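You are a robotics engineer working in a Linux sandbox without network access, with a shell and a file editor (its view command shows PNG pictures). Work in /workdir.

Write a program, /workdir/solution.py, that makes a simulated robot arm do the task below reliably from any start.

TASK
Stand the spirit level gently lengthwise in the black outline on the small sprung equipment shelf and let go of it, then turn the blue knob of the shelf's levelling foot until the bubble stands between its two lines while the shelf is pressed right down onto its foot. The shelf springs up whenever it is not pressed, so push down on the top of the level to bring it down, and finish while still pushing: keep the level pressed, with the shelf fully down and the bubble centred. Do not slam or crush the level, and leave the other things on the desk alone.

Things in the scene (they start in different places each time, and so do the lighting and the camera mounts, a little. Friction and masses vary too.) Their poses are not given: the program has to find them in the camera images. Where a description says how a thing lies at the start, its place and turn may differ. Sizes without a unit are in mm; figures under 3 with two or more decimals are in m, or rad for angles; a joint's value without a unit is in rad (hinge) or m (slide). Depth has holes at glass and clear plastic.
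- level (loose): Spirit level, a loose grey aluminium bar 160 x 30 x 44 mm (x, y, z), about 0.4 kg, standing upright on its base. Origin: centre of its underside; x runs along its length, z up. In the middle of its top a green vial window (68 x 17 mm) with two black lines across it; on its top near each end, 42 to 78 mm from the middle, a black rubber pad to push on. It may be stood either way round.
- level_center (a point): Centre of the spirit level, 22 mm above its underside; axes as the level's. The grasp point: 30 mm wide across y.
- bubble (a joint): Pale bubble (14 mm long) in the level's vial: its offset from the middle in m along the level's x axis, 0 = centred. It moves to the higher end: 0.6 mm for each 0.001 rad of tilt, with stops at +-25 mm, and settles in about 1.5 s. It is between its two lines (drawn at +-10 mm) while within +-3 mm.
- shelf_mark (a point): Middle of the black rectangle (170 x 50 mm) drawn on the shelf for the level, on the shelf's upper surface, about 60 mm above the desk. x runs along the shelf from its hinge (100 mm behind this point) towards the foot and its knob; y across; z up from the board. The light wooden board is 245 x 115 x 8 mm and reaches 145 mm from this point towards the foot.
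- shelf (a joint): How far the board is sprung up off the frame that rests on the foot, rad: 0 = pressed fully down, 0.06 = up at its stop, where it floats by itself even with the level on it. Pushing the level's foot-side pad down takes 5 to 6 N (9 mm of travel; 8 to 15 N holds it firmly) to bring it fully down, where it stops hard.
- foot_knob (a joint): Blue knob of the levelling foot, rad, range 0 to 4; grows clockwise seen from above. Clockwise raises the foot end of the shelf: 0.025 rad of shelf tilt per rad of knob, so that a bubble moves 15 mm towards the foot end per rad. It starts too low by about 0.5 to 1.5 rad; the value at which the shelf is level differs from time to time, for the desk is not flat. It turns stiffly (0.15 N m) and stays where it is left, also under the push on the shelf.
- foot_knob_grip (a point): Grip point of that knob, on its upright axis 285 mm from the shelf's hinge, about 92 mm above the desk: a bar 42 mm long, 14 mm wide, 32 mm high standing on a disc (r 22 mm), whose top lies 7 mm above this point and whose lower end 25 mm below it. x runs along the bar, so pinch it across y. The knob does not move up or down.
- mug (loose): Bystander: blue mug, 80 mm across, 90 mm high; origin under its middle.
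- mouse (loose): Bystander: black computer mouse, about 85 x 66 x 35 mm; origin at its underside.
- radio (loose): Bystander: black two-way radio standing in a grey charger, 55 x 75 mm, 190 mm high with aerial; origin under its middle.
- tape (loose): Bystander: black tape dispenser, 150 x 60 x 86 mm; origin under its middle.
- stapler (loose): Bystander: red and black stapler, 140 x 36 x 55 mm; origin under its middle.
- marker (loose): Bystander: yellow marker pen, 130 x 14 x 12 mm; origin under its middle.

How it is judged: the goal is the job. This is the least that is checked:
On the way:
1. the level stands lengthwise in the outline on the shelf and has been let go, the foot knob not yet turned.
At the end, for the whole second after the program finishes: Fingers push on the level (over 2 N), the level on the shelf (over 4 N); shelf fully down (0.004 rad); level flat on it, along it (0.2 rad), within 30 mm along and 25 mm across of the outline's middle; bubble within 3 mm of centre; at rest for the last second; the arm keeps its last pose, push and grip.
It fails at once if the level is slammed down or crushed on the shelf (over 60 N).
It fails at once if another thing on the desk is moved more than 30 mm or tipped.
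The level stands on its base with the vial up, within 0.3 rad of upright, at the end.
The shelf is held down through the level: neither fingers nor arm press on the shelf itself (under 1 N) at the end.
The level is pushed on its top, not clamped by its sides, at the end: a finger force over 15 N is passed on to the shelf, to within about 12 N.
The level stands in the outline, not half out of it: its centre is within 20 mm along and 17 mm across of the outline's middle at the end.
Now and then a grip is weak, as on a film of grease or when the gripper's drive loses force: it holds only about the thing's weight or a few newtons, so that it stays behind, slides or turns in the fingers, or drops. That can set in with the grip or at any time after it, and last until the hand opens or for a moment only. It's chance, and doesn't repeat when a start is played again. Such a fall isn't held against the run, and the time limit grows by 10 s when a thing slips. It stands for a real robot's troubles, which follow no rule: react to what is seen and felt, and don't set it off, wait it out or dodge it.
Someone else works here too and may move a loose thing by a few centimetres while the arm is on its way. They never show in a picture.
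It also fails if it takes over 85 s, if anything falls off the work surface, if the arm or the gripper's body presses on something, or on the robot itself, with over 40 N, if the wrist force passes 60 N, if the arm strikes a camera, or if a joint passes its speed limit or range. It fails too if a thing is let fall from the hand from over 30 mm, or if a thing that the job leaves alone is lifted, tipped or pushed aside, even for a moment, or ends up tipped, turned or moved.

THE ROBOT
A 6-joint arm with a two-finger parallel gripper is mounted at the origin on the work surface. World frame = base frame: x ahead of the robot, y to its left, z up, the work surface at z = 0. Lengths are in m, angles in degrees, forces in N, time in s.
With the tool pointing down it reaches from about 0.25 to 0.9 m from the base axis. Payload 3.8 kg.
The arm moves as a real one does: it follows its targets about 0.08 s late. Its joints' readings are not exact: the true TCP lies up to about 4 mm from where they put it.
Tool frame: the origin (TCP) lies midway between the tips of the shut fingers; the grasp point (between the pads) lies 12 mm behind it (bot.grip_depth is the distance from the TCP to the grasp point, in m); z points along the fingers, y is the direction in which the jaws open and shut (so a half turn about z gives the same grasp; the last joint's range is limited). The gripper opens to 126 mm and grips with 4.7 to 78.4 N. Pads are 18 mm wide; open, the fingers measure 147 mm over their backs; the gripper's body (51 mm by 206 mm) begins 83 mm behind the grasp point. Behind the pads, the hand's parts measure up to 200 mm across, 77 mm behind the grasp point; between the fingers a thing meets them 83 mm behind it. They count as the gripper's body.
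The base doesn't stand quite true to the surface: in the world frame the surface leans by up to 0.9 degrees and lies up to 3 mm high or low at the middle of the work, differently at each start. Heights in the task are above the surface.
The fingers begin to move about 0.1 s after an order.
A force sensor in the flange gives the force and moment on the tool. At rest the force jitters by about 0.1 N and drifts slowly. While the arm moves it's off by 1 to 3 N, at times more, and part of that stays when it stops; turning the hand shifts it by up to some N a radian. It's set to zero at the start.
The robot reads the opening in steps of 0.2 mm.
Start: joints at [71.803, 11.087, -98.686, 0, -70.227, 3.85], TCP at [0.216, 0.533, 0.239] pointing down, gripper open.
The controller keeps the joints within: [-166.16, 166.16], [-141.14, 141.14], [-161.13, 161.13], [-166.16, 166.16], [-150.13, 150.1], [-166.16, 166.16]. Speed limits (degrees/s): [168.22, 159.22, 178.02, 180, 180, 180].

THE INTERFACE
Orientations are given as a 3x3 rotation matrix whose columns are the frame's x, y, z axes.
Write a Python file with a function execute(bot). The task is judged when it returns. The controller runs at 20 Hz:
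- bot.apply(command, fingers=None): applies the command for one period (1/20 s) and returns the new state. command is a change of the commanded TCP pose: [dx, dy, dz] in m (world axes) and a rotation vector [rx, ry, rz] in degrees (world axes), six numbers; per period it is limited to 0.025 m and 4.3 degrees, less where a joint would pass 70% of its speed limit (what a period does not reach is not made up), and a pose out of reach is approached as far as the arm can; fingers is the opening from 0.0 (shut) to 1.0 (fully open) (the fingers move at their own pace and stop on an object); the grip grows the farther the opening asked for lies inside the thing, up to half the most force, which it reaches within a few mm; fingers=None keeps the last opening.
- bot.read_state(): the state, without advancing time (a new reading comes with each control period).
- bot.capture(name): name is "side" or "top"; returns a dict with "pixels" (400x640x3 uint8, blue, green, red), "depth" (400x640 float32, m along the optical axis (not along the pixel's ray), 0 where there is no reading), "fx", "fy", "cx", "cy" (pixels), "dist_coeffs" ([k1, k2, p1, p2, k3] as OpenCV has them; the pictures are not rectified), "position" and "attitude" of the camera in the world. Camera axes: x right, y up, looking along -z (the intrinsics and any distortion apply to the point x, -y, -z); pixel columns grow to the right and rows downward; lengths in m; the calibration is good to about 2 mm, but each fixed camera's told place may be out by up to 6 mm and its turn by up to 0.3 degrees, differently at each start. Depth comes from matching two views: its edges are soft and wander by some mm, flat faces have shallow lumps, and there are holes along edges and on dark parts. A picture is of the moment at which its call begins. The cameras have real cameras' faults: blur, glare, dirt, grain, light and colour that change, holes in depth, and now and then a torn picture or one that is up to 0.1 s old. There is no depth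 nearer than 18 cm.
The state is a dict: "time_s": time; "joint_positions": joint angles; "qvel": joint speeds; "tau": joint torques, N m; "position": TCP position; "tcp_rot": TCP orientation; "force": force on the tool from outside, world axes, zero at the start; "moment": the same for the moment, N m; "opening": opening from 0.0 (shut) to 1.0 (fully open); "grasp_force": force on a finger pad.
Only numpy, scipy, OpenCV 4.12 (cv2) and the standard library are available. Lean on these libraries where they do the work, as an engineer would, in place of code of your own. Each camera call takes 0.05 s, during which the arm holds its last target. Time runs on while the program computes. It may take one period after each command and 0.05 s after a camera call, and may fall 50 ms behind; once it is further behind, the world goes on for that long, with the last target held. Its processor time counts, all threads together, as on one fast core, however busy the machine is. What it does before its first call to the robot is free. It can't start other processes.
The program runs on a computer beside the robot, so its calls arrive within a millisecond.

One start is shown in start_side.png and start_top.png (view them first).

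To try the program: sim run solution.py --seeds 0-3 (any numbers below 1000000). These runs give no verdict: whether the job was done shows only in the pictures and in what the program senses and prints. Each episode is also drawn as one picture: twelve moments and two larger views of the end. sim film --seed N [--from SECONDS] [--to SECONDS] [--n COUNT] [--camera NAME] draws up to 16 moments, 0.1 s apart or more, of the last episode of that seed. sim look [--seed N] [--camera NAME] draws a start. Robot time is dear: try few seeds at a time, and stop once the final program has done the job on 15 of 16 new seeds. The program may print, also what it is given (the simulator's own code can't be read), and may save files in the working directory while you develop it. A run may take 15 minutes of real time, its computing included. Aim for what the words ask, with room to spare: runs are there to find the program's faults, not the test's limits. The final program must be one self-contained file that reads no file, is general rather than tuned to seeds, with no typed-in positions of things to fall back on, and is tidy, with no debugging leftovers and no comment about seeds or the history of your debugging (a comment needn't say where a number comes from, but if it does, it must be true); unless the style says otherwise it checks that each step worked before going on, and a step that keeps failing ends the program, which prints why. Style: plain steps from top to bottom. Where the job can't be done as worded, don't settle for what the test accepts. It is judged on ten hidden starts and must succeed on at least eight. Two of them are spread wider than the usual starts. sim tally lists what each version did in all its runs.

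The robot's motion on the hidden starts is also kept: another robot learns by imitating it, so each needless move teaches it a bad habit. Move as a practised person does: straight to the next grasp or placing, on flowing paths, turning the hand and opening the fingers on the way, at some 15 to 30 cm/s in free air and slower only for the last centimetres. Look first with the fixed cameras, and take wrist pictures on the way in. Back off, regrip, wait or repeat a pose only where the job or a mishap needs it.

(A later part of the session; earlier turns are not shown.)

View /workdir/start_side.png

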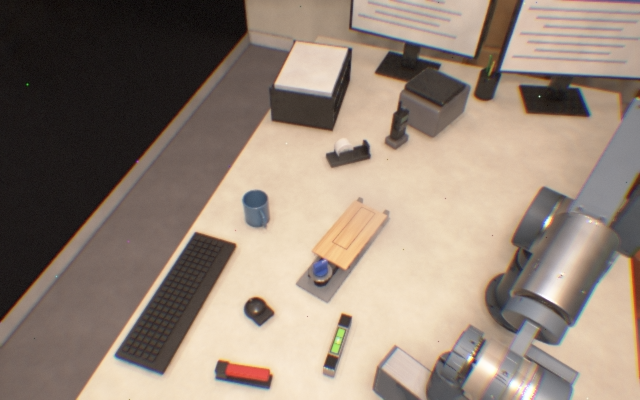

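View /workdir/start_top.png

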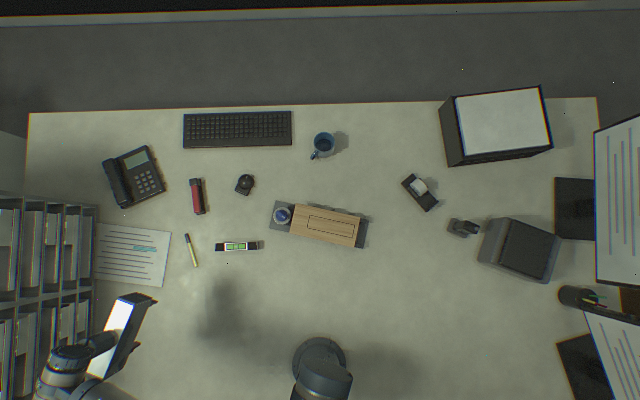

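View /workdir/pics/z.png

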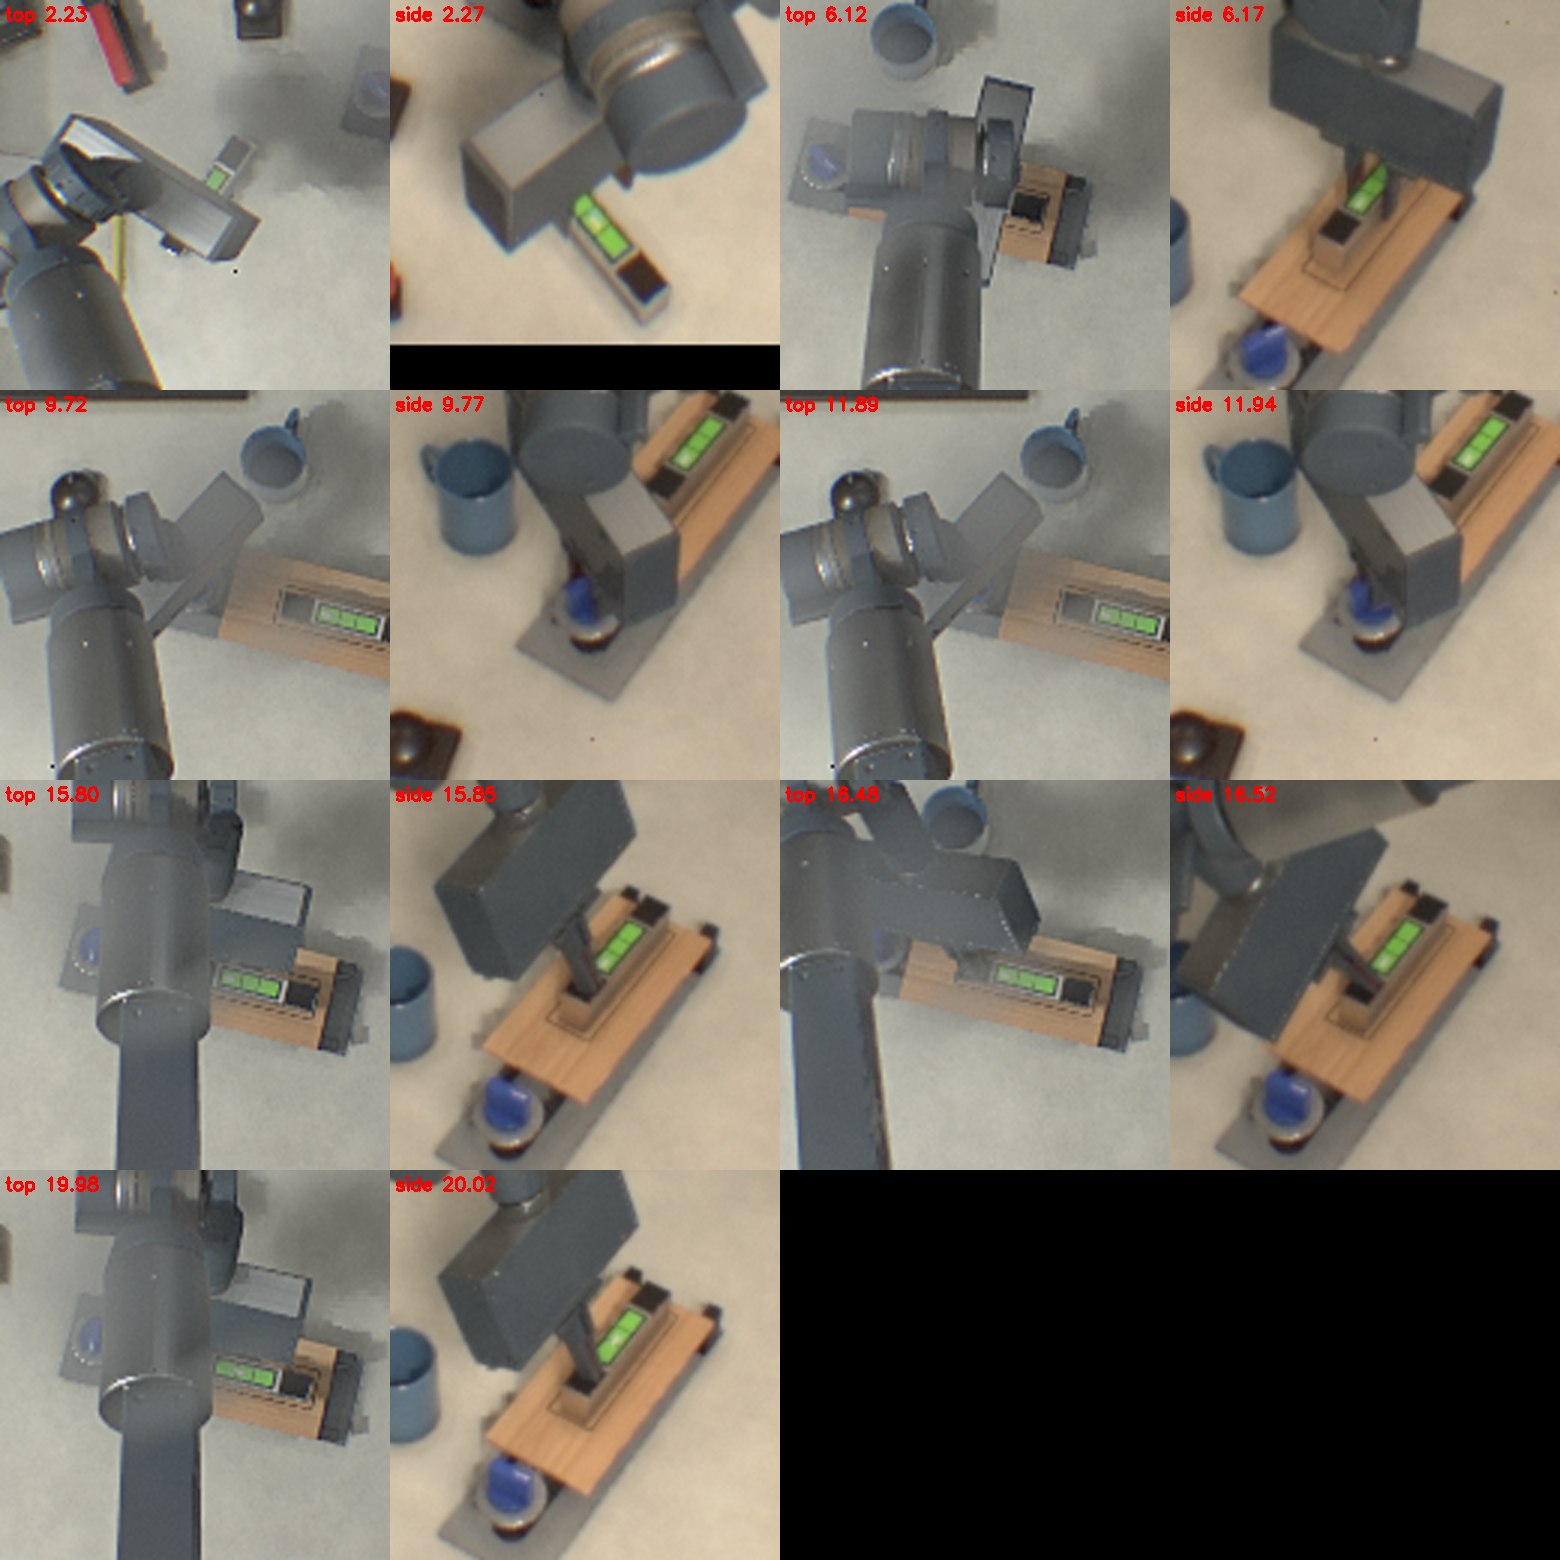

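```bash
cd /workdir; cat > solution.py <<'E'
"""Stand a spirit level on a sprung shelf, level the shelf with its knob, and hold it pressed down.

The shelf floats a fixed angle above its pressed position, so the bubble on the floating shelf tells how
far to turn the knob. The press that follows is the check; if the bubble is off, the knob is turned again.

Poses are in the desk frame: the robot's base frame, tipped so that the desk top is z = 0.
A level's pose is that of the middle of its top. Lengths are in m and angles in rad unless marked otherwise.
"""
from collections import namedtuple

import cv2
import numpy as np
from scipy.optimize import least_squares
from scipy.spatial.transform import Rotation
from scipy.special import ndtr

cv2.setNumThreads(1)

UP = np.array([0.0, 0.0, 1.0])
ACROSS = np.array([0.0, 1.0, 0.0])
WORK_MIDDLE = np.array([0.5, 0.1, 0.0])  # the part of the desk that is searched
WORK_HALF = (0.42, 0.62)

# The things
LEVEL_HEIGHT = 0.044
LEVEL_WIDTH = 0.030
PAD_OFFSET = 0.060        # from the middle of the level to the middle of a rubber pad
HINGE_OFFSET = 0.100      # from the middle of the outline back to the hinge
KNOB_OFFSET = 0.185       # from the middle of the outline on to the knob's axis
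BOARD_HEIGHT = 0.064      # of the floating board at the outline
KNOB_TOP = 0.099
KNOB_WIDTH = 0.014
START_SLOPE = 0.035       # of the floating board, with the foot as low as it usually starts
SPRING_ANGLE = 0.06
BUBBLE_PER_TURN = 0.015   # bubble travel per rad of knob
BUBBLE_SPRING = 0.0372    # bubble travel from the pressed shelf to the floating one
BUBBLE_STOP = 0.0243      # a reading beyond this may be the bubble resting on its stop
LEAST_TURN = 0.5          # the foot starts too low by about this much or more

# The robot
PERIOD = 0.05
FULL_OPENING = 0.126
WRIST_RANGE = np.radians(152)
FINGERS_DOWN = np.diag([1.0, -1.0, -1.0])

# The job
LEVEL_OPENING = 0.056
GRASP_DEPTH = 0.027       # fingertips below the top of the level
CARRY_CLEARANCE = 0.022   # underside of the carried level above the knob
KNOB_OPENING = 0.040
KNOB_GRASP_DEPTH = 0.017  # fingertips below the top of the knob
FIRM_GRIP = 15.0          # N
PRESS_FORCE = 11.5        # N
BUBBLE_TOLERANCE = 0.0018
TRIES = 4

Pose = namedtuple("Pose", "p R")
Sighting = namedtuple("Sighting", "pose bubble weight")  # bubble is None if it could not be made out


class StepFailed(Exception):
    pass


# ---------------------------------------------------------------- geometry

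def turn(axis, angle):
    return Rotation.from_rotvec(np.asarray(axis, float) * angle).as_matrix()


def yaw_of(R):
    return np.arctan2(R[1, 0], R[0, 0])


def wrap(angle, period=2 * np.pi):
    return (angle + period / 2) % period - period / 2


def moved(pose, x=0.0, y=0.0, z=0.0, yaw=0.0, slope=0.0):
    """The pose shifted along its own axes, then turned about its z and with its x end raised by `slope`."""
    return Pose(pose.p + pose.R @ [x, y, z], pose.R @ turn(UP, yaw) @ turn(ACROSS, -slope))


def seen_from(pose, points):
    return (points - pose.p) @ pose.R


def at_height(point, height):
    return np.array([point[0], point[1], height])


def flat_pose(point, height, yaw=0.0):
    return Pose(at_height(point, height), turn(UP, yaw))


def facing(pose, yaw):
    """Of the two poses that describe a symmetric bar, the one whose x is nearer the given direction."""
    return pose if np.cos(yaw_of(pose.R) - yaw) >= 0 else moved(pose, yaw=np.pi)


def mean_pose(poses, weights=None):
    turns = Rotation.from_matrix([pose.R for pose in poses])
    return Pose(np.average([pose.p for pose in poses], 0, weights), turns.mean(weights).as_matrix())


def fit_plane(points, pose):
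    """The pose, lifted and tipped onto the plane through most of the points."""
    local = seen_from(pose, points)
    terms = np.c_[local[:, :2], np.ones(len(local))]
    keep = np.ones(len(local), bool)
    for _ in range(4):
        slope_x, slope_y, lift = plane = np.linalg.lstsq(terms[keep], local[keep, 2], rcond=None)[0]
        error = local[:, 2] - terms @ plane
        keep = np.abs(error) < 2.5 * error[keep].std()
    return Pose(moved(pose, z=lift).p, pose.R @ turn([slope_y, -slope_x, 0], 1))


def grid(half_x, half_y, step):
    nx, ny = round(half_x / step), round(half_y / step)
    return np.meshgrid(np.arange(-nx, nx + 1) * step, np.arange(-ny, ny + 1) * step)


def box(x, y, half_x, half_y):
    return (np.abs(x) <= half_x) & (np.abs(y) <= half_y)


def smoothstep(x):
    x = np.clip(x, 0, 1)
    return x * x * (3 - 2 * x)


def rounded_path(corners, radius):
    """Evenly spaced points on a polyline whose corners are rounded, and their distances along it."""
    points = [corners[:1]]
    t = np.linspace(0, 1, 40)[:, None]
    for i in range(1, len(corners) - 1):
        ends = []
        for j in (i - 1, i + 1):
            leg = corners[j] - corners[i]
            share = 0.9 if j in (0, len(corners) - 1) else 0.5
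            ends.append(corners[i] + leg * min(share, radius / max(np.linalg.norm(leg), 1e-9)))
        points.append((1 - t) ** 2 * ends[0] + 2 * t * (1 - t) * corners[i] + t ** 2 * ends[1])
    points = np.vstack(points + [corners[-1:]])
    along = np.r_[0, np.cumsum(np.linalg.norm(np.diff(points, axis=0), axis=1) + 1e-7)]
    even = np.linspace(0, along[-1], 200)
    return np.column_stack([np.interp(even, along, axis) for axis in points.T]), even


# ---------------------------------------------------------------- the cameras

class Camera:
    """A fixed camera with its latest picture."""

    def __init__(self, bot, name):
        self.bot, self.name = bot, name
        shot = self.shoot_still()
        self.pose = Pose(np.array(shot["position"]), np.array(shot["attitude"]))
        self.K = np.array([[shot["fx"], 0, shot["cx"]], [0, shot["fy"], shot["cy"]], [0, 0, 1]])
        self.distortion = np.array(shot["dist_coeffs"], float)
        rows, cols = self.depth.shape
        coarse = np.dstack(np.meshgrid(np.arange(1.5, cols, 4), np.arange(1.5, rows, 4)))
        rays = cv2.undistortPoints(coarse.reshape(-1, 1, 2), self.K, self.distortion).reshape(coarse.shape)
        rays = cv2.resize(rays, (cols, rows))
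        self.rays = np.dstack([rays[..., 0], -rays[..., 1], -np.ones((rows, cols))])

    def keep(self, pixels, depth):
        self.colour = pixels.astype(np.float32)
        self.depth = np.where(depth > 0, depth, np.nan).astype(np.float32)

    def shoot(self):
        shot = self.bot.capture(self.name)
        self.keep(shot["pixels"], shot["depth"])

    def shoot_still(self):
        """Keep the median of three pictures, which has less grain and no tear. Returns the last of them."""
        shots = [self.bot.capture(self.name) for _ in range(3)]
        triples = [[shot[key] for shot in shots] for key in ("pixels", "depth")]
        self.keep(*[np.clip(c, np.minimum(a, b), np.maximum(a, b)) for a, b, c in triples])
        return shots[-1]

    def project(self, points):
        local = seen_from(self.pose, points)
        x, y = -local[..., 0] / local[..., 2], local[..., 1] / local[..., 2]
        k1, k2, p1, p2, k3 = self.distortion
        r2 = x * x + y * y
        radial = 1 + r2 * (k1 + r2 * (k2 + r2 * k3))
        u = x * radial + 2 * p1 * x * y + p2 * (r2 + 2 * x * x)
        v = y * radial + 2 * p2 * x * y + p1 * (r2 + 2 * y * y)
        return np.float32(u * self.K[0, 0] + self.K[0, 2]), np.float32(v * self.K[1, 1] + self.K[1, 2])

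    def plan_view(self, pose, half_x, half_y, step):
        """Colour, and height over the pose's xy plane, of what is seen at each cell of that plane."""
        cells = pose.p + np.dstack(grid(half_x, half_y, step)) @ pose.R[:, :2].T
        u, v = self.project(cells)
        colour = cv2.remap(self.colour, u, v, cv2.INTER_LINEAR)
        depth = cv2.remap(self.depth, u, v, cv2.INTER_NEAREST, borderValue=np.nan)
        cell_depth = -seen_from(self.pose, cells)[..., 2]
        return colour, (1 - depth / cell_depth) * seen_from(pose, self.pose.p)[2]

    def patch(self, pose, half_x, half_y):
        """The pixels aimed at a rectangle of the pose's xy plane: where they meet it, colours, depth points."""
        u, v = self.project(np.array([moved(pose, a * half_x, b * half_y).p for a in (-1, 1) for b in (-1, 1)]))
        window = np.s_[max(int(v.min()), 0):max(int(v.max()) + 2, 0), max(int(u.min()), 0):max(int(u.max()) + 2, 0)]
        rays = self.rays[window].reshape(-1, 3) @ self.pose.R.T
        eye, local_rays = seen_from(pose, self.pose.p), rays @ pose.R
        hits = eye[:2] - local_rays[:, :2] * (eye[2] / local_rays[:, 2:])
        inside = box(*hits.T, half_x, half_y)
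        points = self.pose.p + rays * self.depth[window].reshape(-1, 1)
        return hits[inside], self.colour[window].reshape(-1, 3)[inside], points[inside]

    def surface(self, pose, half_x, half_y):
        """The pose, laid on the flat surface that is seen near its xy plane."""
        points = self.patch(pose, half_x, half_y)[2]
        points = points[np.abs(seen_from(pose, points)[:, 2]) < 0.025]
        if len(points) < 200:
            raise StepFailed(f"the {self.name} camera has too little depth of the desk or the shelf")
        return fit_plane(points[::1 + len(points) // 5000], pose)


# ---------------------------------------------------------------- matching and fitting

def best_match(layers, templates, pose, step, yaws_degrees):
    """Slide and turn square templates over plan-view layers; returns the best pose and its score."""
    best = (-np.inf,)
    size = len(templates[0])
    for yaw in yaws_degrees:
        spin = cv2.getRotationMatrix2D(((size - 1) / 2,) * 2, -float(yaw), 1)
        turned = [cv2.warpAffine(np.float32(template), spin, (size, size)) for template in templates]
        scores = sum(cv2.matchTemplate(np.float32(a), b, cv2.TM_CCORR) for a, b in zip(layers, turned))
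        _, score, _, cell = cv2.minMaxLoc(scores)
        if score > best[0]:
            best = score, (cell - (np.array(scores.shape[::-1]) - 1) / 2) * step, np.radians(yaw)
    score, shift, yaw = best
    return moved(pose, *shift, yaw=yaw), score


def solid(height, band):
    """+1 where something lies in the plane, -1 where the view passes through it, 0 where it is hidden."""
    return np.float32(np.abs(height) < band) - (height <= -band)


def shape_template(inside, around):
    """Scores 1 on a solid shape with free space around it."""
    around = around & ~inside
    return 0.6 * inside / inside.sum() - 0.4 * around / around.sum()


def soft_bar(x, half, blur):
    return ndtr((half - x) / blur) - ndtr((-half - x) / blur)


def shifted(hits, x, y, yaw):
    c, s = np.cos(yaw), np.sin(yaw)
    dx, dy = hits[:, 0] - x, hits[:, 1] - y
    return c * dx + s * dy, c * dy - s * dx


def best_mix(shapes, values):
    """What the best mix of the shapes leaves unexplained of the values, and that mix."""
    shapes = np.stack(shapes, -1)
    rows = shapes.swapaxes(-1, -2)
    mix = np.linalg.solve(rows @ shapes + 1e-3 * np.eye(shapes.shape[-1]), rows @ values[..., None])
    return values - (shapes @ mix)[..., 0], mix[..., 0]


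# ---------------------------------------------------------------- seeing the shelf

def search_shelf(camera):
    """Rough pose of the outline, from the shape of the board and of the foot at its end."""
    step = 0.007
    plane = flat_pose(WORK_MIDDLE, BOARD_HEIGHT + 0.006)
    height = camera.plan_view(plane, WORK_HALF[0] + 0.1, WORK_HALF[1] + 0.1, step)[1]
    x, y = grid(0.2, 0.2, step)
    middle = 0.0575  # of board and foot together, from the outline
    board = box(x + middle - 0.0225, y, 0.1225, 0.0575)
    foot = np.hypot(x + middle - KNOB_OFFSET, y) < 0.03
    template = shape_template(board | foot, box(x, y, 0.18, 0.08))
    pose, score = best_match([solid(height, 0.028)], [template], plane, step, range(0, 360, 6))
    if score < 0.6:
        raise StepFailed("the shelf is not to be seen")
    return flat_pose(moved(pose, -middle).p, BOARD_HEIGHT, yaw_of(pose.R))


def fit_outline(camera, guess):
    """Exact pose of the black outline on the board."""
    step = 0.002
    board = moved(flat_pose(guess.p, camera.surface(guess, 0.085, 0.04).p[2], yaw_of(guess.R)), slope=START_SLOPE)
    grey = camera.plan_view(board, 0.12, 0.12, step)[0][..., 1]
    lines = cv2.morphologyEx(grey, cv2.MORPH_BLACKHAT, np.ones((7, 7))) / (cv2.blur(grey, (9, 9)) + 10)
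    x, y = grid(0.096, 0.096, step)
    template = (box(x, y, 0.087, 0.027) & ~box(x, y, 0.083, 0.023)) * np.where(np.abs(x) > 0.08, 2, 1)
    board, _ = best_match([np.minimum(lines, 0.3)], [template], board, step, range(-7, 8))

    hits, colour, _ = camera.patch(board, 0.094, 0.034)
    rim = ~box(*hits.T, 0.076, 0.016)

    def fit(q):  # q: shift in mm, turn in hundredths of a rad
        x, y = shifted(hits[rim] * 1000, q[0], q[1], q[2] / 100)
        outline = soft_bar(x, 86, 2) * soft_bar(y, 26, 2) - soft_bar(x, 84, 2) * soft_bar(y, 24, 2)
        return best_mix([outline, np.ones_like(x), x / 85, y / 25, (x / 85) ** 2], colour[rim, 1])

    q = least_squares(lambda q: fit(q)[0], np.zeros(3), method="lm", ftol=1e-4).x
    line, wood = fit(q)[1][:2]
    if line > -0.1 * wood:
        raise StepFailed(f"the {camera.name} camera does not show the outline on the shelf")
    return moved(board, q[0] / 1000, q[1] / 1000, yaw=q[2] / 100)


def find_knob(cameras, mark):
    """Pose of the top of the knob's bar: its place follows from the outline, its direction from depth."""
    step = 0.001
    plane = flat_pose(moved(mark, KNOB_OFFSET).p, KNOB_TOP)
    x, y = grid(0.028, 0.028, step)
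    template = shape_template(box(x, y, 0.021, 0.007), np.hypot(x, y) < 0.027)
    bars = []
    for camera in cameras:
        height = camera.plan_view(plane, 0.036, 0.036, step)[1]
        layer = np.nan_to_num(np.clip(1 + height / 0.012, -1, 1) * (height < 0.02))
        bar, score = best_match([layer], [template], plane, step, range(0, 180, 2))
        bars.append(max(score, 0) * np.exp(2j * yaw_of(bar.R)))
    if abs(sum(bars)) < 0.25:
        raise StepFailed("the knob is not to be seen")
    return moved(plane, yaw=np.angle(sum(bars)) / 2)


# ---------------------------------------------------------------- seeing the level

def search_level(cameras, plane, half_x, half_y):
    """Rough pose of the level within a part of a plane, from its shape and its green vial, and a score."""
    step = 0.004
    shape, green = [], []
    for camera in cameras:
        colour, height = camera.plan_view(plane, half_x + 0.096, half_y + 0.096, step)
        tint = (colour[..., 1] - 0.6 * colour[..., 0] - 0.4 * colour[..., 2]) / (colour[..., 1] + 10)
        shape.append(solid(height, 0.014))
        green.append(np.clip((tint - np.median(tint)) / 0.15, 0, 1) * (np.abs(height) < 0.014))
    x, y = grid(0.096, 0.096, step)
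    vial = box(x, y, 0.034, 0.0085)
    templates = [shape_template(box(x, y, 0.08, 0.015), box(x, y, 0.093, 0.029)), vial / vial.sum()]
    return best_match([np.mean(shape, 0), np.mean(green, 0)], templates, plane, step, range(-90, 90, 5))


def lay_on_top(camera, guess):
    """The guess, moved to the height and slope at which depth shows the level's top."""
    x, y, z = seen_from(guess, camera.patch(guess, 0.14, 0.05)[2]).T
    strip = box(x, y, 0.075, 0.009) & (np.abs(z) < 0.05)
    x, z = x[strip], z[strip]
    slopes, lifts = np.meshgrid(np.arange(-0.6, 0.61, 0.04), np.arange(-0.028, 0.029, 0.002))
    on_top = np.abs(z - slopes.reshape(-1, 1) * x - lifts.reshape(-1, 1)) < 0.006
    on_top = on_top[on_top.sum(1).argmax()]
    if on_top.sum() < 40:
        return guess
    slope, lift = np.polyfit(x[on_top], z[on_top], 1)
    if abs(slope) < 0.1:  # within what the lumps in the depth can feign
        slope, lift = 0.0, np.median(z[on_top])
    return moved(guess, z=lift, slope=np.arctan(slope))


def level_drawing(hits_mm, q):
    """The parts of the level's top, blurred, at each pixel and for each of blue, green and red. Sizes in mm."""
    shift_x, shift_y, turn_centirad, bubble, fringe_x, fringe_y, blur = q
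    fringe = np.array([[-1.0], [0.0], [1.0]])  # the lens shifts blue and red opposite ways
    x, y = shifted(hits_mm, shift_x + fringe * fringe_x, shift_y + fringe * fringe_y, turn_centirad / 100)
    blur = np.hypot(blur, 1.0)
    vial_y, pad_y = soft_bar(y, 8.5, blur), soft_bar(y, 13.5, blur)
    return [soft_bar(x, 34, blur) * vial_y,                              # vial
            soft_bar(x - bubble, 6, blur) * soft_bar(y, 4, blur),        # bubble
            soft_bar(np.abs(x) - 10, 0.8, blur) * vial_y,                # its two lines
            soft_bar(x, 37, blur) * soft_bar(y, 11.5, blur),             # dark rim of the vial
            soft_bar(x - 60, 18, blur) * pad_y, soft_bar(x + 60, 18, blur) * pad_y,  # pads
            np.ones_like(x), x / 80, y / 15 * (1 - vial_y)]              # bare metal and shading


def fit_level(camera, guess):
    """Fit the drawing to the pixels that nothing hides. Returns a Sighting, or None if it does not fit."""
    for attempt in range(3):
        hits, colour, points = camera.patch(guess, 0.077, 0.0125)
        hidden = hits[seen_from(guess, points)[:, 2] > 0.014]
        clear = np.linalg.norm(hits[:, None] - hidden, axis=2).min(1, initial=1) > 0.005
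        vial_seen = np.mean([np.any(np.abs(hits[clear, 0] - x) < 0.002) for x in np.arange(-0.034, 0.035, 0.004)])
        if vial_seen < 0.4 or clear.sum() < 80:
            return None
        hits_mm, values = hits[clear] * 1000, colour[clear].T

        def fit(q):
            return best_mix(level_drawing(hits_mm, q), values)

        def scan(q, index, choices):
            trials = [np.r_[q[:index], choice, q[index + 1:]] for choice in choices]
            return min(trials, key=lambda q: np.sum(fit(q)[0] ** 2))

        q = np.array([0, 0, 0, 0, 0, 0, 2.0])
        if attempt == 0:
            q = scan(q, 0, range(-16, 17, 4))
        q = scan(q, 3, range(-24, 25, 4))
        q = least_squares(lambda q: np.r_[fit(q)[0].ravel(), 3 * q[4:6], 0.05 * q[3]], q,
                          method="lm", x_scale=1.0, ftol=1e-3, max_nfev=100).x
        guess = moved(guess, q[0] / 1000, q[1] / 1000, yaw=q[2] / 100)
        if np.abs(q[:3]).max() < 2.5:
            break

    rest, mix = fit(q)
    misfit = rest.std() / values.std(1).mean()
    (vial_blue, vial_green, _), (bubble_blue, _, bubble_red) = mix[:, :2].T
    if misfit > 0.45 or vial_green < 25 or vial_blue > 0.6 * vial_green:
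        return None
    around_bubble = box(hits[:, 0] * 1000 - q[0] - q[3], hits[:, 1] * 1000, 8, 6)
    bubble_seen = around_bubble.any() and clear[around_bubble].mean() > 0.7 \
        and bubble_blue + bubble_red > 0.35 * vial_green
    return Sighting(guess, q[3] / 1000 if bubble_seen else None, vial_seen ** 4 / max(misfit, 0.25) ** 2)


def sight_level(cameras, guess, reach=0.0):
    """The level within `reach` of the guess in the latest pictures, as one Sighting, or None."""
    sightings = []
    for camera in cameras:
        rough = facing(search_level([camera], guess, reach, reach)[0], yaw_of(guess.R)) if reach else guess
        sightings.append(fit_level(camera, rough))
    sightings = [s for s in sightings if s]
    if not sightings:
        return None
    best = max(sightings, key=lambda s: s.weight)
    sightings = [s for s in sightings if np.linalg.norm(s.pose.p - best.pose.p) < 0.015]
    readings = [(s.bubble, s.weight) for s in sightings if s.bubble is not None]
    bubble = np.average([r[0] for r in readings], weights=[r[1] for r in readings]) if readings else None
    return Sighting(mean_pose([facing(s.pose, yaw_of(guess.R)) for s in sightings], [s.weight for s in sightings]),
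                    bubble, best.weight)


def look_at_level(cameras, guess, reach=0.0):
    for camera in cameras:
        camera.shoot()
    return sight_level(cameras, guess, reach)


def locate_level(cameras, centre, half_x, half_y, heights):
    """Pose of the level standing in a part of the desk with its top near one of the heights, or None."""
    for camera in cameras:
        found = [search_level([camera], flat_pose(centre, height), half_x, half_y) for height in heights]
        rough = max(found, key=lambda match: match[1])[0]
        laid = lay_on_top(camera, rough)
        on_desk = abs(laid.p[2] - LEVEL_HEIGHT) < 0.005 and laid.R[2, 2] > 0.999
        sighting = sight_level(cameras, flat_pose(rough.p, LEVEL_HEIGHT, yaw_of(rough.R)) if on_desk else laid, 0.02)
        if sighting:
            return sighting.pose
    return None


def free_grasp_offset(camera, level):
    """The place along the level, as near its middle as can be, where the open fingers have room."""
    x, y, z = seen_from(level, camera.patch(level, 0.09, 0.08)[2]).T
    beside = (np.abs(np.abs(y) - 0.038) < 0.009) & (z > -GRASP_DEPTH) & (z < 0.02)
    offsets = (0.0, 0.012, -0.012, 0.024, -0.024, 0.036, -0.036)
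    return min(offsets, key=lambda offset: max(np.sum(beside & (np.abs(x - offset) < 0.017)), 5))


# ---------------------------------------------------------------- the arm

class Arm:
    """The robot, commanded and read in the desk frame."""

    def __init__(self, bot, desk):
        self.bot, self.desk = bot, desk
        self.take(bot.read_state())
        self.target = self.pose

    def take(self, state):
        self.pose = Pose(WORK_MIDDLE + seen_from(self.desk, state["position"]), self.desk.R.T @ state["tcp_rot"])
        self.force = state["force"] @ self.desk.R
        self.opening = state["opening"] * FULL_OPENING
        self.grip = state["grasp_force"]

    def step(self, p=None, R=None, opening=None):
        """One control period towards the given target."""
        goal = Pose(self.target.p if p is None else p, self.target.R if R is None else R)
        spin = Rotation.from_matrix(goal.R @ self.target.R.T).as_rotvec(degrees=True)
        command = np.r_[self.desk.R @ (goal.p - self.target.p), self.desk.R @ spin]
        self.take(self.bot.apply(command, None if opening is None else opening / FULL_OPENING))
        self.target = goal

    def hold(self, seconds, opening=None):
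        """Keep still. Returns the mean force."""
        forces = []
        for _ in range(round(seconds / PERIOD)):
            self.step(opening=opening)
            forces.append(self.force)
        return np.mean(forces, 0)

    def open_to(self, opening):
        for _ in range(20):
            self.step(opening=opening)
            if self.opening > opening - 0.008:
                return
        raise StepFailed("the fingers do not open")

    def glide(self, points, R=None, opening=None, speed=0.28, end_speed=0.0, straight=(0.0, 0.0), radius=0.045,
              stop=None):
        """Flow through the points. The hand turns and the fingers move on the way, but for the first and
        last stretches, whose lengths are `straight`. Returns False if `stop` cut the move short."""
        accel, turn_rate = 0.7, np.radians(78)
        path, along = rounded_path(np.array([self.target.p, *points]), radius)
        ds, length = along[1], along[-1]
        first, last = np.array(straight) * min(1, 0.8 * length / (sum(straight) + 1e-9))
        start = self.target.R
        spin = Rotation.from_matrix((start if R is None else R) @ start.T).as_rotvec()
        turned = smoothstep((along - first) / (length - first - last))
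        bend = np.linalg.norm(np.gradient(np.gradient(path, ds, axis=0), ds, axis=0), axis=1)
        v = np.minimum(np.sqrt(1.5 * accel / (bend + 1e-6)), speed)
        v = np.minimum(v, turn_rate / (np.gradient(turned, ds) * np.linalg.norm(spin) + 1e-6))
        v[0], v[-1] = 0, min(end_speed, v[-1])
        v = np.sqrt((v ** 2 + 2 * accel * np.abs(along[:, None] - along)).min(1))
        times = np.r_[0, np.cumsum(2 * ds / (v[1:] + v[:-1]))]
        for t in np.linspace(0, times[-1], int(np.ceil(times[-1] / PERIOD)) + 1)[1:]:
            p = np.array([np.interp(t, times, axis) for axis in path.T])
            share = np.interp(t, times, turned)
            self.step(p, turn(spin, share) @ start, opening if share > 0 else None)
            if stop and stop():
                return False
        return True

    def bump_guard(self, limit=12.0):
        """A stop test for `glide`: true once something pushes the hand up."""
        free = self.force[2]
        return lambda: self.force[2] - free > limit

    def yield_to(self, free_force):
        """The next target, given way a little to the force on the hand."""
        return self.target.p + np.clip((self.force - free_force) * [5e-5, 5e-5, 2e-5], -0.001, 0.001)


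def hand_yaw(bar_yaw, near, point, then=0.0):
    """Yaw for pinching a bar at the point: close to `near`, with the wrist in range also after turning by `then`."""
    neutral = np.arctan2(point[1], point[0])
    near = neutral + wrap(near - neutral)
    choices = neutral + wrap(bar_yaw - neutral, np.pi) + np.array([-np.pi, 0, np.pi])
    strain = np.maximum(np.abs(choices - neutral), np.abs(choices + then - neutral))
    return choices[np.argmin(np.abs(choices - near) + 100 * np.maximum(strain - WRIST_RANGE, 0))]


# ---------------------------------------------------------------- the steps

def survey(bot):
    """Find desk, shelf, knob and level, and bring the two cameras into agreement on the desk and the shelf."""
    cameras = [Camera(bot, "top"), Camera(bot, "side")]
    desks = [camera.surface(Pose(WORK_MIDDLE, np.eye(3)), 0.22, 0.35) for camera in cameras]
    for camera, desk in zip(cameras, desks):
        camera.pose = Pose(WORK_MIDDLE + seen_from(desk, camera.pose.p), desk.R.T @ camera.pose.R)
    desk = mean_pose(desks)
    desk.p[2] /= 2  # the nominal height, zero, is about as sure as the cameras' estimate

    rough = search_shelf(cameras[0])
    marks = [fit_outline(camera, rough) for camera in cameras]
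    if abs(wrap(yaw_of(marks[0].R) - yaw_of(marks[1].R))) > 0.05:
        raise StepFailed("the cameras disagree about the outline")
    mark = mean_pose(marks)
    for camera, own in zip(cameras, marks):
        camera.pose = Pose(camera.pose.p + (mark.p - own.p) * [1, 1, 0], camera.pose.R)

    level = locate_level(cameras, WORK_MIDDLE, *WORK_HALF, [LEVEL_HEIGHT])
    if level is None:
        raise StepFailed("the level is not to be seen")
    return cameras, desk, mark, find_knob(cameras, mark), level


def find_level_again(arm, cameras):
    """Look for a lost level near the hand; move the hand aside if it hides it."""
    centre = arm.target.p
    heights = np.arange(LEVEL_HEIGHT, 0.135, 0.021)
    arm.hold(0.4, LEVEL_OPENING)
    for attempt in range(3):
        if attempt:
            aside = turn(UP, 0.4) @ centre
            clear = max(arm.target.p[2], 0.19)
            arm.glide([at_height(arm.target.p, clear), at_height(aside, clear)] if attempt == 1 else [arm.target.p])
            arm.hold(0.15)
        for camera in cameras:
            camera.shoot()
        level = locate_level(cameras, centre, *([0.2, 0.2] if attempt < 2 else WORK_HALF), heights)
        if level is not None:
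            return level
    raise StepFailed("the level is no longer to be seen standing on its base")


def pick_up(arm, cameras, level, mark):
    """Go to the level and grip it. Returns where along it the fingers are, or None if that failed."""
    offset = free_grasp_offset(cameras[0], level)
    place_yaw = hand_yaw(yaw_of(mark.R), yaw_of(arm.target.R), mark.p)
    halfway = yaw_of(arm.target.R) + wrap(place_yaw - yaw_of(arm.target.R)) / 2
    grasp = facing(moved(level, offset), hand_yaw(yaw_of(level.R), halfway, level.p))
    hover = moved(grasp, z=0.025).p
    route = [hover]
    if np.linalg.norm((hover - arm.target.p)[:2]) > 0.03:
        clear = max(hover[2] + 0.02, KNOB_TOP + 0.03)
        rise = [at_height(arm.target.p, clear)] if arm.target.p[2] < clear - 0.01 else []
        route = rise + [at_height(hover, clear), hover]
    arm.glide(route, grasp.R @ FINGERS_DOWN, LEVEL_OPENING, straight=(0, 0.02), radius=0.05)

    # Someone may have moved it meanwhile.
    sighting = look_at_level(cameras, level, reach=0.07)
    if sighting:
        now = sighting.pose
    else:
        now, score = search_level(cameras, level, 0.07, 0.07)
        if score < 0.4 or not box(*seen_from(level, now.p)[:2], 0.016, 0.008):
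            return None
        now = level
    if not box(*seen_from(level, now.p)[:2], 0.006, 0.005) or abs(wrap(yaw_of(now.R) - yaw_of(level.R))) > 0.08:
        print("the level has been moved")
        level, offset = now, free_grasp_offset(cameras[0], now)
        grasp = facing(moved(level, offset), yaw_of(grasp.R))
        route = [moved(grasp, z=0.025).p]
    else:
        route = []

    if not arm.glide(route + [moved(grasp, z=-GRASP_DEPTH).p], grasp.R @ FINGERS_DOWN, speed=0.13,
                     straight=(0, 0.035), radius=0.015, stop=arm.bump_guard()):
        arm.glide([moved(grasp, z=0.03).p])
        return None
    for _ in range(2):
        for _ in range(12):
            arm.step(opening=LEVEL_WIDTH - 0.01)
            if arm.grip > FIRM_GRIP and holds_level(arm):
                return seen_from(grasp, level.p)[0]
        print("the grip on the level is not firm")
        arm.open_to(LEVEL_OPENING)
    arm.glide([moved(grasp, z=0.03).p])
    return None


def holds_level(arm):
    return abs(arm.opening - LEVEL_WIDTH) < 0.005


def set_down(arm, cameras, mark, along):
    """Carry the level to the shelf, stand it in the outline and let go. `along` is where its middle lies from
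    the fingers. Returns how far the robot's idea of the shelf is off the cameras', or None if it was lost."""
    gap = 0.016
    seat = facing(moved(mark, z=LEVEL_HEIGHT), hand_yaw(yaw_of(mark.R), yaw_of(arm.target.R), mark.p))
    expected = moved(seat, z=gap)
    start, hover = arm.target.p, moved(expected, -along, z=-GRASP_DEPTH).p
    cruise = KNOB_TOP + CARRY_CLEARANCE + LEVEL_HEIGHT - GRASP_DEPTH
    if np.linalg.norm((hover - start)[:2]) < 0.06:
        cruise = hover[2] + 0.005
    cruise = max(cruise, start[2] + 0.02)
    bumped = arm.bump_guard(20.0)
    if not arm.glide([at_height(start, cruise), at_height(hover, cruise), hover], seat.R @ FINGERS_DOWN,
                     straight=(0.6 * (cruise - start[2]), 0.02), stop=lambda: not holds_level(arm) or bumped()):
        if not holds_level(arm):
            print("the level slipped out of the fingers")
            return None
        arm.glide([arm.target.p + UP * gap])
        expected = Pose(expected.p + arm.target.p - hover, expected.R)

    # See how it really sits in the hand, and aim the level itself at the outline.
    arm.hold(0.15)
    side = cameras[1]
    for _ in range(3):
        side.shoot()
        rough = search_level([side], expected, 0.04, 0.016)[0]
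        rough = moved(expected, 0, seen_from(expected, rough.p)[1])
        held = sight_level([side], lay_on_top(side, rough), reach=0.04)
        if held:
            break
    level = held.pose if held else expected
    error = expected.R[:, 1] * -seen_from(expected, level.p)[1]
    slope = np.arcsin(level.R[:, 0] @ expected.R[:, 2])
    righting = turn(seat.R[:, 1], slope)
    touch = seat.p + righting @ (arm.target.p - level.p)
    route = [touch + UP * gap] if abs(slope) > 0.05 or np.linalg.norm((touch - arm.target.p)[:2]) > 0.012 else []
    free = arm.hold(PERIOD)[2]

    def landed():
        return arm.force[2] - free > 2.5 or not holds_level(arm)

    arm.glide(route + [touch + UP * 0.005], righting @ seat.R @ FINGERS_DOWN, speed=0.05, end_speed=0.014,
              stop=lambda: arm.force[2] - free > 5)
    while not landed():
        if arm.target.p[2] < touch[2] - 0.015:
            print("the shelf was not felt under the level")
            break
        arm.step(arm.target.p - UP * 0.014 * PERIOD)
    arm.open_to(LEVEL_WIDTH + 0.02)
    return error


def go_to_knob(arm, knob, then):
    """Bring the open fingers down around the knob's bar, with room in the wrist to turn by `then`."""
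    grip = moved(knob, z=-KNOB_GRASP_DEPTH).p
    clear = max(BOARD_HEIGHT + LEVEL_HEIGHT + 0.028, arm.target.p[2] + 0.03)
    R = turn(UP, hand_yaw(yaw_of(knob.R), yaw_of(arm.target.R), grip, then)) @ FINGERS_DOWN
    bumped = arm.bump_guard(15.0)
    if not arm.glide([at_height(arm.target.p, clear), at_height(grip, clear), grip], R, KNOB_OPENING,
                     straight=(clear - arm.target.p[2], 0.035), radius=0.035, stop=bumped):
        arm.glide([at_height(arm.pose.p, clear)])
        if not arm.glide([at_height(grip, clear), grip], R, KNOB_OPENING + 0.016, speed=0.06, radius=0.01,
                         stop=arm.bump_guard()):
            arm.glide([at_height(arm.pose.p, clear)])
            raise StepFailed("the fingers keep meeting something on the way to the knob")


def pinch_knob(arm, free_force):
    """Close on the bar, giving way to it so that the hand ends up on its axis."""
    for _ in range(TRIES):
        for opening in np.r_[np.arange(0.030, 0.009, -0.002), [0.008] * 8]:
            arm.step(arm.yield_to(free_force), opening=opening)
            if opening < 0.009 and arm.grip > FIRM_GRIP and abs(arm.opening - KNOB_WIDTH) < 0.002:
                return
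        print("the grip on the knob is not firm")
        arm.open_to(KNOB_OPENING)
    raise StepFailed("the knob cannot be gripped")


def turn_knob(arm, free_force, angle):
    """Turn the pinched knob clockwise by the angle and let go of it. Returns its pose."""
    for _ in range(TRIES):
        start, done = arm.target.R, 0.0
        steps = int(np.ceil((0.3 + abs(angle) / 1.0) / PERIOD))
        for i in range(steps + 3):
            done = angle * smoothstep((i + 1) / steps)
            arm.step(arm.yield_to(free_force), turn(UP, -done) @ start)
            if arm.opening > KNOB_WIDTH + (0.004 if i < steps else 0.001):
                break
        else:
            knob = flat_pose(arm.pose.p, KNOB_TOP, yaw_of(arm.target.R))
            arm.open_to(KNOB_OPENING)
            return knob
        print("the knob is forcing the fingers apart")
        angle -= done
        arm.open_to(KNOB_OPENING)
        pinch_knob(arm, free_force)  # this turns the bar back into line with the fingers
    raise StepFailed("the knob does not follow the fingers")


def first_turn(floating_bubble):
    """How far to turn the knob, judged from the bubble on the floating shelf."""
    if floating_bubble > BUBBLE_STOP:
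        return ((BUBBLE_SPRING - BUBBLE_STOP) / BUBBLE_PER_TURN + LEAST_TURN) / 2
    return (BUBBLE_SPRING - floating_bubble) / BUBBLE_PER_TURN


def press(arm, level):
    """Push the shelf fully down through the level's foot-side pad, with the fingers shut."""
    # The hand leans away from the robot and towards the knob, which leaves the vial in view of both cameras.
    forward = turn(UP, yaw_of(level.R))[:, 0]
    outward = np.cross(UP, forward)
    outward *= np.sign(outward @ level.p)
    z = -(UP + 0.45 * outward + 0.2 * forward)
    z /= np.linalg.norm(z)
    x = outward - z * (outward @ z)
    x /= np.linalg.norm(x)
    R = np.column_stack([x, np.cross(z, x), z])
    lowest_edge = 0.009 * x + 0.003 * forward
    hover = moved(level, PAD_OFFSET).p - lowest_edge + UP * 0.012
    clear = hover[2] + 0.015
    if not arm.glide([at_height(arm.target.p, clear), at_height(hover, clear), hover], R, 0.0,
                     straight=(0.025, 0.005), radius=0.035, stop=arm.bump_guard(25.0)):
        raise StepFailed("the hand met something on the way to the level's pad")

    arm.hold(0.1)
    free = arm.hold(0.1)[2]
    touched = None
    for _ in range(120):
        push = arm.force[2] - free
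        if touched is None and push > 3:
            touched = arm.pose.p[2]
        if push > PRESS_FORCE - 3:
            break
        if arm.target.p[2] < hover[2] - 0.04:
            raise StepFailed("the level was not felt under the fingers")
        near_stop = touched is not None and touched - arm.target.p[2] > 0.006
        arm.step(arm.target.p - UP * (0.006 if near_stop else 0.02) * PERIOD)
    for _ in range(12):
        excess = arm.hold(0.15)[2] - free - PRESS_FORCE
        if abs(excess) < 2:
            break
        arm.step(arm.target.p + UP * np.clip(excess * 6e-5, -0.0006, 0.0006))
    else:
        raise StepFailed("the push on the level does not settle")
    if touched is None or touched - arm.pose.p[2] < 0.005:
        raise StepFailed("the shelf did not go down under the push")


def read_bubble(arm, cameras, level, settle):
    """The bubble's offset towards the foot, once two readings `settle` seconds apart agree."""
    before = None
    for attempt in range(10):
        sighting = look_at_level(cameras, level, reach=0.02 if attempt > 1 else 0.0)
        if sighting and sighting.bubble is not None:
            if not settle:
                return sighting.bubble
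            if before is not None and abs(sighting.bubble - before) < 0.0005:
                return (sighting.bubble + before) / 2
            before = sighting.bubble
        arm.hold(max(settle, PERIOD))
    raise StepFailed("the bubble cannot be read")


def in_outline(level, seat):
    x, y, _ = seen_from(seat, level.p)
    return box(x, y, 0.012, 0.011) and abs(wrap(yaw_of(level.R) - yaw_of(seat.R))) < 0.1


def do_job(bot):
    # 1. Look.
    for tries_left in reversed(range(TRIES)):
        try:
            cameras, desk, mark, knob, level = survey(bot)
            break
        except StepFailed:
            if not tries_left:
                raise
    arm = Arm(bot, desk)
    seat = moved(mark, z=LEVEL_HEIGHT)

    # 2. Stand the level in the outline. It is checked from the knob, where the hand does not hide it.
    for _ in range(TRIES):
        along = pick_up(arm, cameras, level, mark)
        error = None if along is None else set_down(arm, cameras, mark, along)
        if error is not None:
            go_to_knob(arm, Pose(knob.p + error, knob.R), then=-1.8)
            placed = look_at_level(cameras, seat, reach=0.02) or look_at_level(cameras, seat, reach=0.06)
            if placed and in_outline(placed.pose, seat):
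                break
            print("the level does not stand in the outline")
        level = find_level_again(arm, cameras)
    else:
        raise StepFailed("the level could not be stood in the outline")
    level = placed.pose

    # 3. Turn the knob by what the bubble on the floating shelf asks for.
    free_force = arm.hold(0.1)
    pinch_knob(arm, free_force)
    angle = first_turn(read_bubble(arm, cameras, level, settle=0))

    # 4. Press and read the bubble; turn again if it is not centred. Finish while pressing.
    hinge = moved(mark, -HINGE_OFFSET)
    on_board = seen_from(hinge, level.p), hinge.R.T @ level.R
    floating, pressed = [Pose(board.p + board.R @ on_board[0], board.R @ on_board[1])
                         for board in (moved(hinge, slope=slope - START_SLOPE) for slope in (SPRING_ANGLE, 0))]
    for tries_left in reversed(range(TRIES)):
        turned_knob = turn_knob(arm, free_force, angle)
        press(arm, Pose(floating.p + error, floating.R))
        arm.hold(0.4)
        bubble = read_bubble(arm, cameras, pressed, settle=0.2)
        print(f"knob turned by {angle:.2f} rad; pressed down, the bubble is at {bubble * 1000:+.1f} mm")
        if abs(bubble) < BUBBLE_TOLERANCE:
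            return
        if not tries_left:
            raise StepFailed("the bubble does not come to the middle")
        angle = -bubble / BUBBLE_PER_TURN
        go_to_knob(arm, turned_knob, then=-angle)
        arm.hold(0.15)
        free_force = arm.hold(0.1)
        pinch_knob(arm, free_force)


def execute(bot):
    try:
        do_job(bot)
        print("done: the shelf is held down and the bubble is centred")
    except StepFailed as reason:
        print("giving up:", reason)
E
cat > p_dbg.py <<'E'

np.set_printoptions(precision=1,suppress=True,linewidth=170)
_S={}
def _T(): return '%.1f'%_S['bot'].read_state()['time_s']
def _fmt(r):
    if isinstance(r,Sighting): return 'S(%s b=%s w=%.1f)'%(_fmt(r.pose),None if r.bubble is None else round(r.bubble*1e3,1),r.weight)
    if isinstance(r,Pose): return '%s y%.1f s%.1f'%(r.p*1e3,np.degrees(yaw_of(r.R)),np.degrees(r.R[2,0]))
    if isinstance(r,(np.ndarray,float)): return str(np.round(r*1e3,1))
    if isinstance(r,tuple): return ' | '.join(_fmt(x) for x in r[1:])
    return str(r)
def _wrap(n):
    f=globals()[n]
    def g(*a,**k):
        if n=='survey': _S['bot']=a[0]
        r=f(*a,**k)
        x=''
        if n=='survey': _S['seat']=moved(r[2],z=.044)
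        if n=='fit_level': _S.setdefault('f',[]).append(a[0].name[0]+(':%s/%.0f'%(None if r.bubble is None else round(r.bubble*1e3,1),r.weight) if r else ':-')); return r
        if n=='sight_level':
            x=' '.join(_S.pop('f',[]))
            if r and 'seat' in _S and np.linalg.norm(r.pose.p-_S['seat'].p)<.08: x+=' rel '+_fmt(seen_from(_S['seat'],r.pose.p))
        if n in('press','pinch_knob','turn_knob'): x='tcp '+_fmt(a[0].pose)+' tgt '+_fmt(a[0].target)
        print(_T(),n,_fmt(r),x); return r
    globals()[n]=g
for _n in 'survey sight_level fit_level pick_up set_down pinch_knob turn_knob press find_level_again'.split(): _wrap(_n)
E
cat > go.sh <<'E'
cat solution.py p_dbg.py p_rec.py > dev.py; sim run dev.py --seeds $1
E
sh go.sh 1-3
```

```text
seed 1: ran (17.39 s, 0.59 s of it while the program computed)
  peaks (forces smoothed over 0.04 s; joint_speed as a share of its limit): {'wrist_N': 21.93, 'joint_speed': 0.44}
  printed:
    0.6 sight_level S([531.8 306.   44. ] y83.1 s0.0 b=-0.4 w=16.0) t:-0.4/13 s:-0.4/16
    0.6 survey [500.  100.   -0.7] y0.0 s-0.8 | [643.5 -62.6  62.1] y102.8 s2.0 | [602.5 117.7  99. ] y80.4 s0.0 | [531.8 306.   44. ] y83.1 s0.0 
    2.9 sight_level S([531.6 309.8  44. ] y82.6 s0.0 b=-1.0 w=13.5) t:- s:-1.0/14
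    3.8 pick_up 0.0 
    6.5 sight_level S([639.1 -62.8 121.8] y103.3 s2.0 b=24.9 w=16.0) s:24.9/16 rel [ 2.9  4.4 15.7]
    7.5 set_down [4.2 1.  0. ] 
    9.2 sight_level S([644.3 -65.7 106. ] y103.0 s2.0 b=17.3 w=16.0) t:17.3/16 s:- rel [-1.7 -0.1  0. ]
    9.9 pinch_knob None tcp [606.4 118.5  82. ] y80.3 s0.0 tgt [605.9 118.8  82.3] y80.4 s0.0
    10.0 sight_level S([644.4 -65.8 106. ] y102.9 s2.0 b=17.3 w=16.0) t:17.3/16 s:- rel [-1.8 -0.1  0. ]
    12.0 turn_knob [605.6 119.3  99. ] y4.5 s0.0 tcp [605.4 119.4  82.2] y4.3 s0.0 tgt [606.1 120.9  82.7] y4.5 s0.0
    14.9 press None tcp [627.9 -11.7 111.5] y8.0 s-22.7 tgt [627.9 -11.7 110.4] y8.0 s-22.7
    15.4 sight_level S([644.7 -67.  102.6] y102.9 s-0.0 b=-0.8 w=16.0) t:-0.4/16 s:-1.4/10 rel [-3.2 -0.2 -3.4]
    15.7 sight_level S([644.6 -66.8 102.6] y102.9 s-0.0 b=-1.6 w=16.0) t:-0.9/16 s:-2.3/16 rel [-2.9 -0.1 -3.4]
    16.1 sight_level S([644.7 -66.9 102.6] y102.8 s-0.0 b=-1.3 w=16.0) t:-0.9/16 s:-1.7/16 rel [-3.1 -0.2 -3.4]
    knob turned by 1.32 rad; pressed down, the bubble is at -1.4 mm
    done: the shelf is held down and the bubble is centred
    /workdir/data/run_217286234.pkl
seed 2: ran (25.66 s, 0.81 s of it while the program computed)
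  peaks (forces smoothed over 0.04 s; joint_speed as a share of its limit): {'wrist_N': 24.57, 'joint_speed': 0.54}; upsets: ['level was moved 19 mm at 2.0 s']
  printed:
    0.5 sight_level S([532.4 276.7  44. ] y-38.4 s-0.0 b=0.4 w=16.0) t:0.2/13 s:0.5/16
    0.6 survey [500.  100.    2.6] y-0.0 s0.4 | [ 474.3 -222.6   64.1] y78.0 s2.0 | [512.7 -41.7  99. ] y59.9 s0.0 | [532.4 276.7  44. ] y-38.4 s-0.0 
    2.9 sight_level S([548.5 268.6  44. ] y-37.7 s-0.0 b=None w=4.1) t:- s:None/4
    the level has been moved
    3.9 pick_up 0.0 
    6.9 sight_level S([ 477.7 -217.3  127.1] y79.0 s2.0 b=28.1 w=16.0) s:28.1/16 rel [ 8.  -2.2 18.8]
    8.0 set_down [-2.2  0.5 -0. ] 
    9.7 sight_level S([ 475.6 -224.1  108.1] y77.8 s2.0 b=21.9 w=10.0) t:21.9/8 s:None/10 rel [ 0.3 -1.6  0. ]
    10.4 pinch_knob None tcp [510.3 -40.3  83.1] y59.9 s0.1 tgt [510.  -40.9  82. ] y59.9 s-0.0
    10.5 sight_level S([ 475.7 -223.7  108.1] y77.9 s2.0 b=22.1 w=11.5) t:22.1/9 s:None/12 rel [ 0.8 -1.5  0. ]
    12.2 turn_knob [511.9 -43.4  99. ] y2.1 s0.0 tcp [510.2 -43.8  83.1] y2.7 s-0.1 tgt [511.7 -47.   86.1] y2.1 s-0.0
    15.6 press None tcp [ 477.6 -165.9  106.9] y-17.1 s-22.6 tgt [ 477.2 -166.8  105.3] y-17.1 s-22.7
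    16.1 sight_level S([ 474.7 -225.2  104.6] y78.4 s-0.0 b=-1.4 w=16.0) t:-0.4/8 s:-1.9/16 rel [-1.1 -0.9 -3.4]
    16.4 sight_level S([ 474.7 -225.2  104.6] y78.4 s-0.0 b=-2.2 w=16.0) t:-1.8/8 s:-2.4/16 rel [-1.1 -0.9 -3.4]
    16.8 sight_level S([ 474.7 -225.2  104.6] y78.2 s-0.0 b=-2.0 w=16.0) t:-1.3/8 s:-2.4/16 rel [-1.  -0.9 -3.4]
    knob turned by 1.01 rad; pressed down, the bubble is at -2.1 mm
    18.9 pinch_knob None tcp [512.1 -43.1  83.4] y2.1 s0.1 tgt [511.9 -43.7  81.9] y2.1 s0.0
    19.7 turn_knob [512.1 -44.1  99. ] y-6.0 s0.0 tcp [512.1 -44.1  83.3] y-6.1 s0.2 tgt [512.1 -44.7  82.3] y-6.0 s0.0
    23.1 press None tcp [ 477.5 -165.8  107.5] y-17.1 s-22.6 tgt [ 477.2 -166.8  106. ] y-17.1 s-22.7
    23.6 sight_level S([ 473.8 -221.4  104.6] y80.6 s-0.0 b=0.9 w=9.3) t:2.0/6 s:0.2/9 rel [ 2.5  0.8 -3.6]
    24.0 sight_level S([ 473.8 -221.4  104.6] y80.5 s-0.0 b=0.4 w=10.1) t:0.7/7 s:0.2/10 rel [ 2.4  0.8 -3.6]
    24.4 sight_level S([ 473.8 -221.3  104.6] y80.5 s-0.0 b=0.2 w=9.7) t:0.7/7 s:-0.2/10 rel [ 2.6  0.8 -3.6]
    knob turned by 0.14 rad; pressed down, the bubble is at +0.3 mm
    done: the shelf is held down and the bubble is centred
    /workdir/data/run_217291585.pkl
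seed 3: ran (17.8 s, 0.6 s of it while the program computed)
  peaks (forces smoothed over 0.04 s; joint_speed as a share of its limit): {'wrist_N': 59.02, 'joint_speed': 0.61}; upsets: ['level was moved 25 mm at 1.3 s']
  printed:
    0.6 sight_level S([468.3 324.5  44. ] y85.4 s0.0 b=-0.0 w=16.0) t:-0.1/15 s:0.1/16
    0.6 survey [500.  100.   -1.4] y-0.0 s0.9 | [511.7 -78.   62.7] y92.7 s2.0 | [503.  106.6  99. ] y61.1 s0.0 | [468.3 324.5  44. ] y85.4 s0.0 
    2.7 sight_level S([456.1 346.8  44. ] y85.7 s0.0 b=-0.1 w=16.0) t:- s:-0.1/16
    the level has been moved
    3.8 pick_up 0.0 
    6.6 sight_level S([510.4 -79.6 127.3] y91.8 s2.0 b=23.3 w=8.8) s:23.3/9 rel [ 0.8  1.2 20.6]
    7.6 set_down [1.2 0.1 0. ] 
    9.3 sight_level S([513.  -81.9 106.6] y93.0 s2.0 b=19.1 w=16.0) t:19.1/16 s:- rel [-2.4 -1.2 -0. ]
    10.0 pinch_knob None tcp [503.  107.6  83.5] y61.0 s0.1 tgt [502.1 108.3  83.2] y61.1 s0.0
    10.1 sight_level S([513.  -81.8 106.6] y93.0 s2.0 b=19.3 w=16.0) t:19.3/16 s:- rel [-2.3 -1.2 -0. ]
    12.0 turn_knob [500.6 111.6  99. ] y-7.3 s0.0 tcp [502.  112.3  84.6] y-7.7 s0.1 tgt [502.5 115.   85.1] y-7.3 s0.0
    15.3 press None tcp [503.4 -25.3 106.5] y-1.9 s-22.6 tgt [503.  -26.  104.7] y-2.0 s-22.7
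    15.8 sight_level S([513.3 -83.3 103.2] y92.6 s-0.0 b=0.5 w=16.0) t:0.5/16 s:0.5/10 rel [-3.9 -1.4 -3.3]
    16.1 sight_level S([513.3 -83.2 103.2] y92.6 s-0.0 b=-0.2 w=16.0) t:-0.2/16 s:-0.1/16 rel [-3.8 -1.5 -3.3]
    16.5 sight_level S([513.3 -83.1 103.2] y92.5 s-0.0 b=-0.2 w=16.0) t:-0.3/16 s:-0.2/16 rel [-3.7 -1.5 -3.3]
    knob turned by 1.20 rad; pressed down, the bubble is at -0.2 mm
    done: the shelf is held down and the bubble is centred
    /workdir/data/run_217285619.pkl
seed 1 drawn, picture: /workdir/pics/film_14_1.png
seed 2 drawn, picture: /workdir/pics/film_14_2.png
seed 3 drawn, picture: /workdir/pics/film_14_3.png
3 run
```

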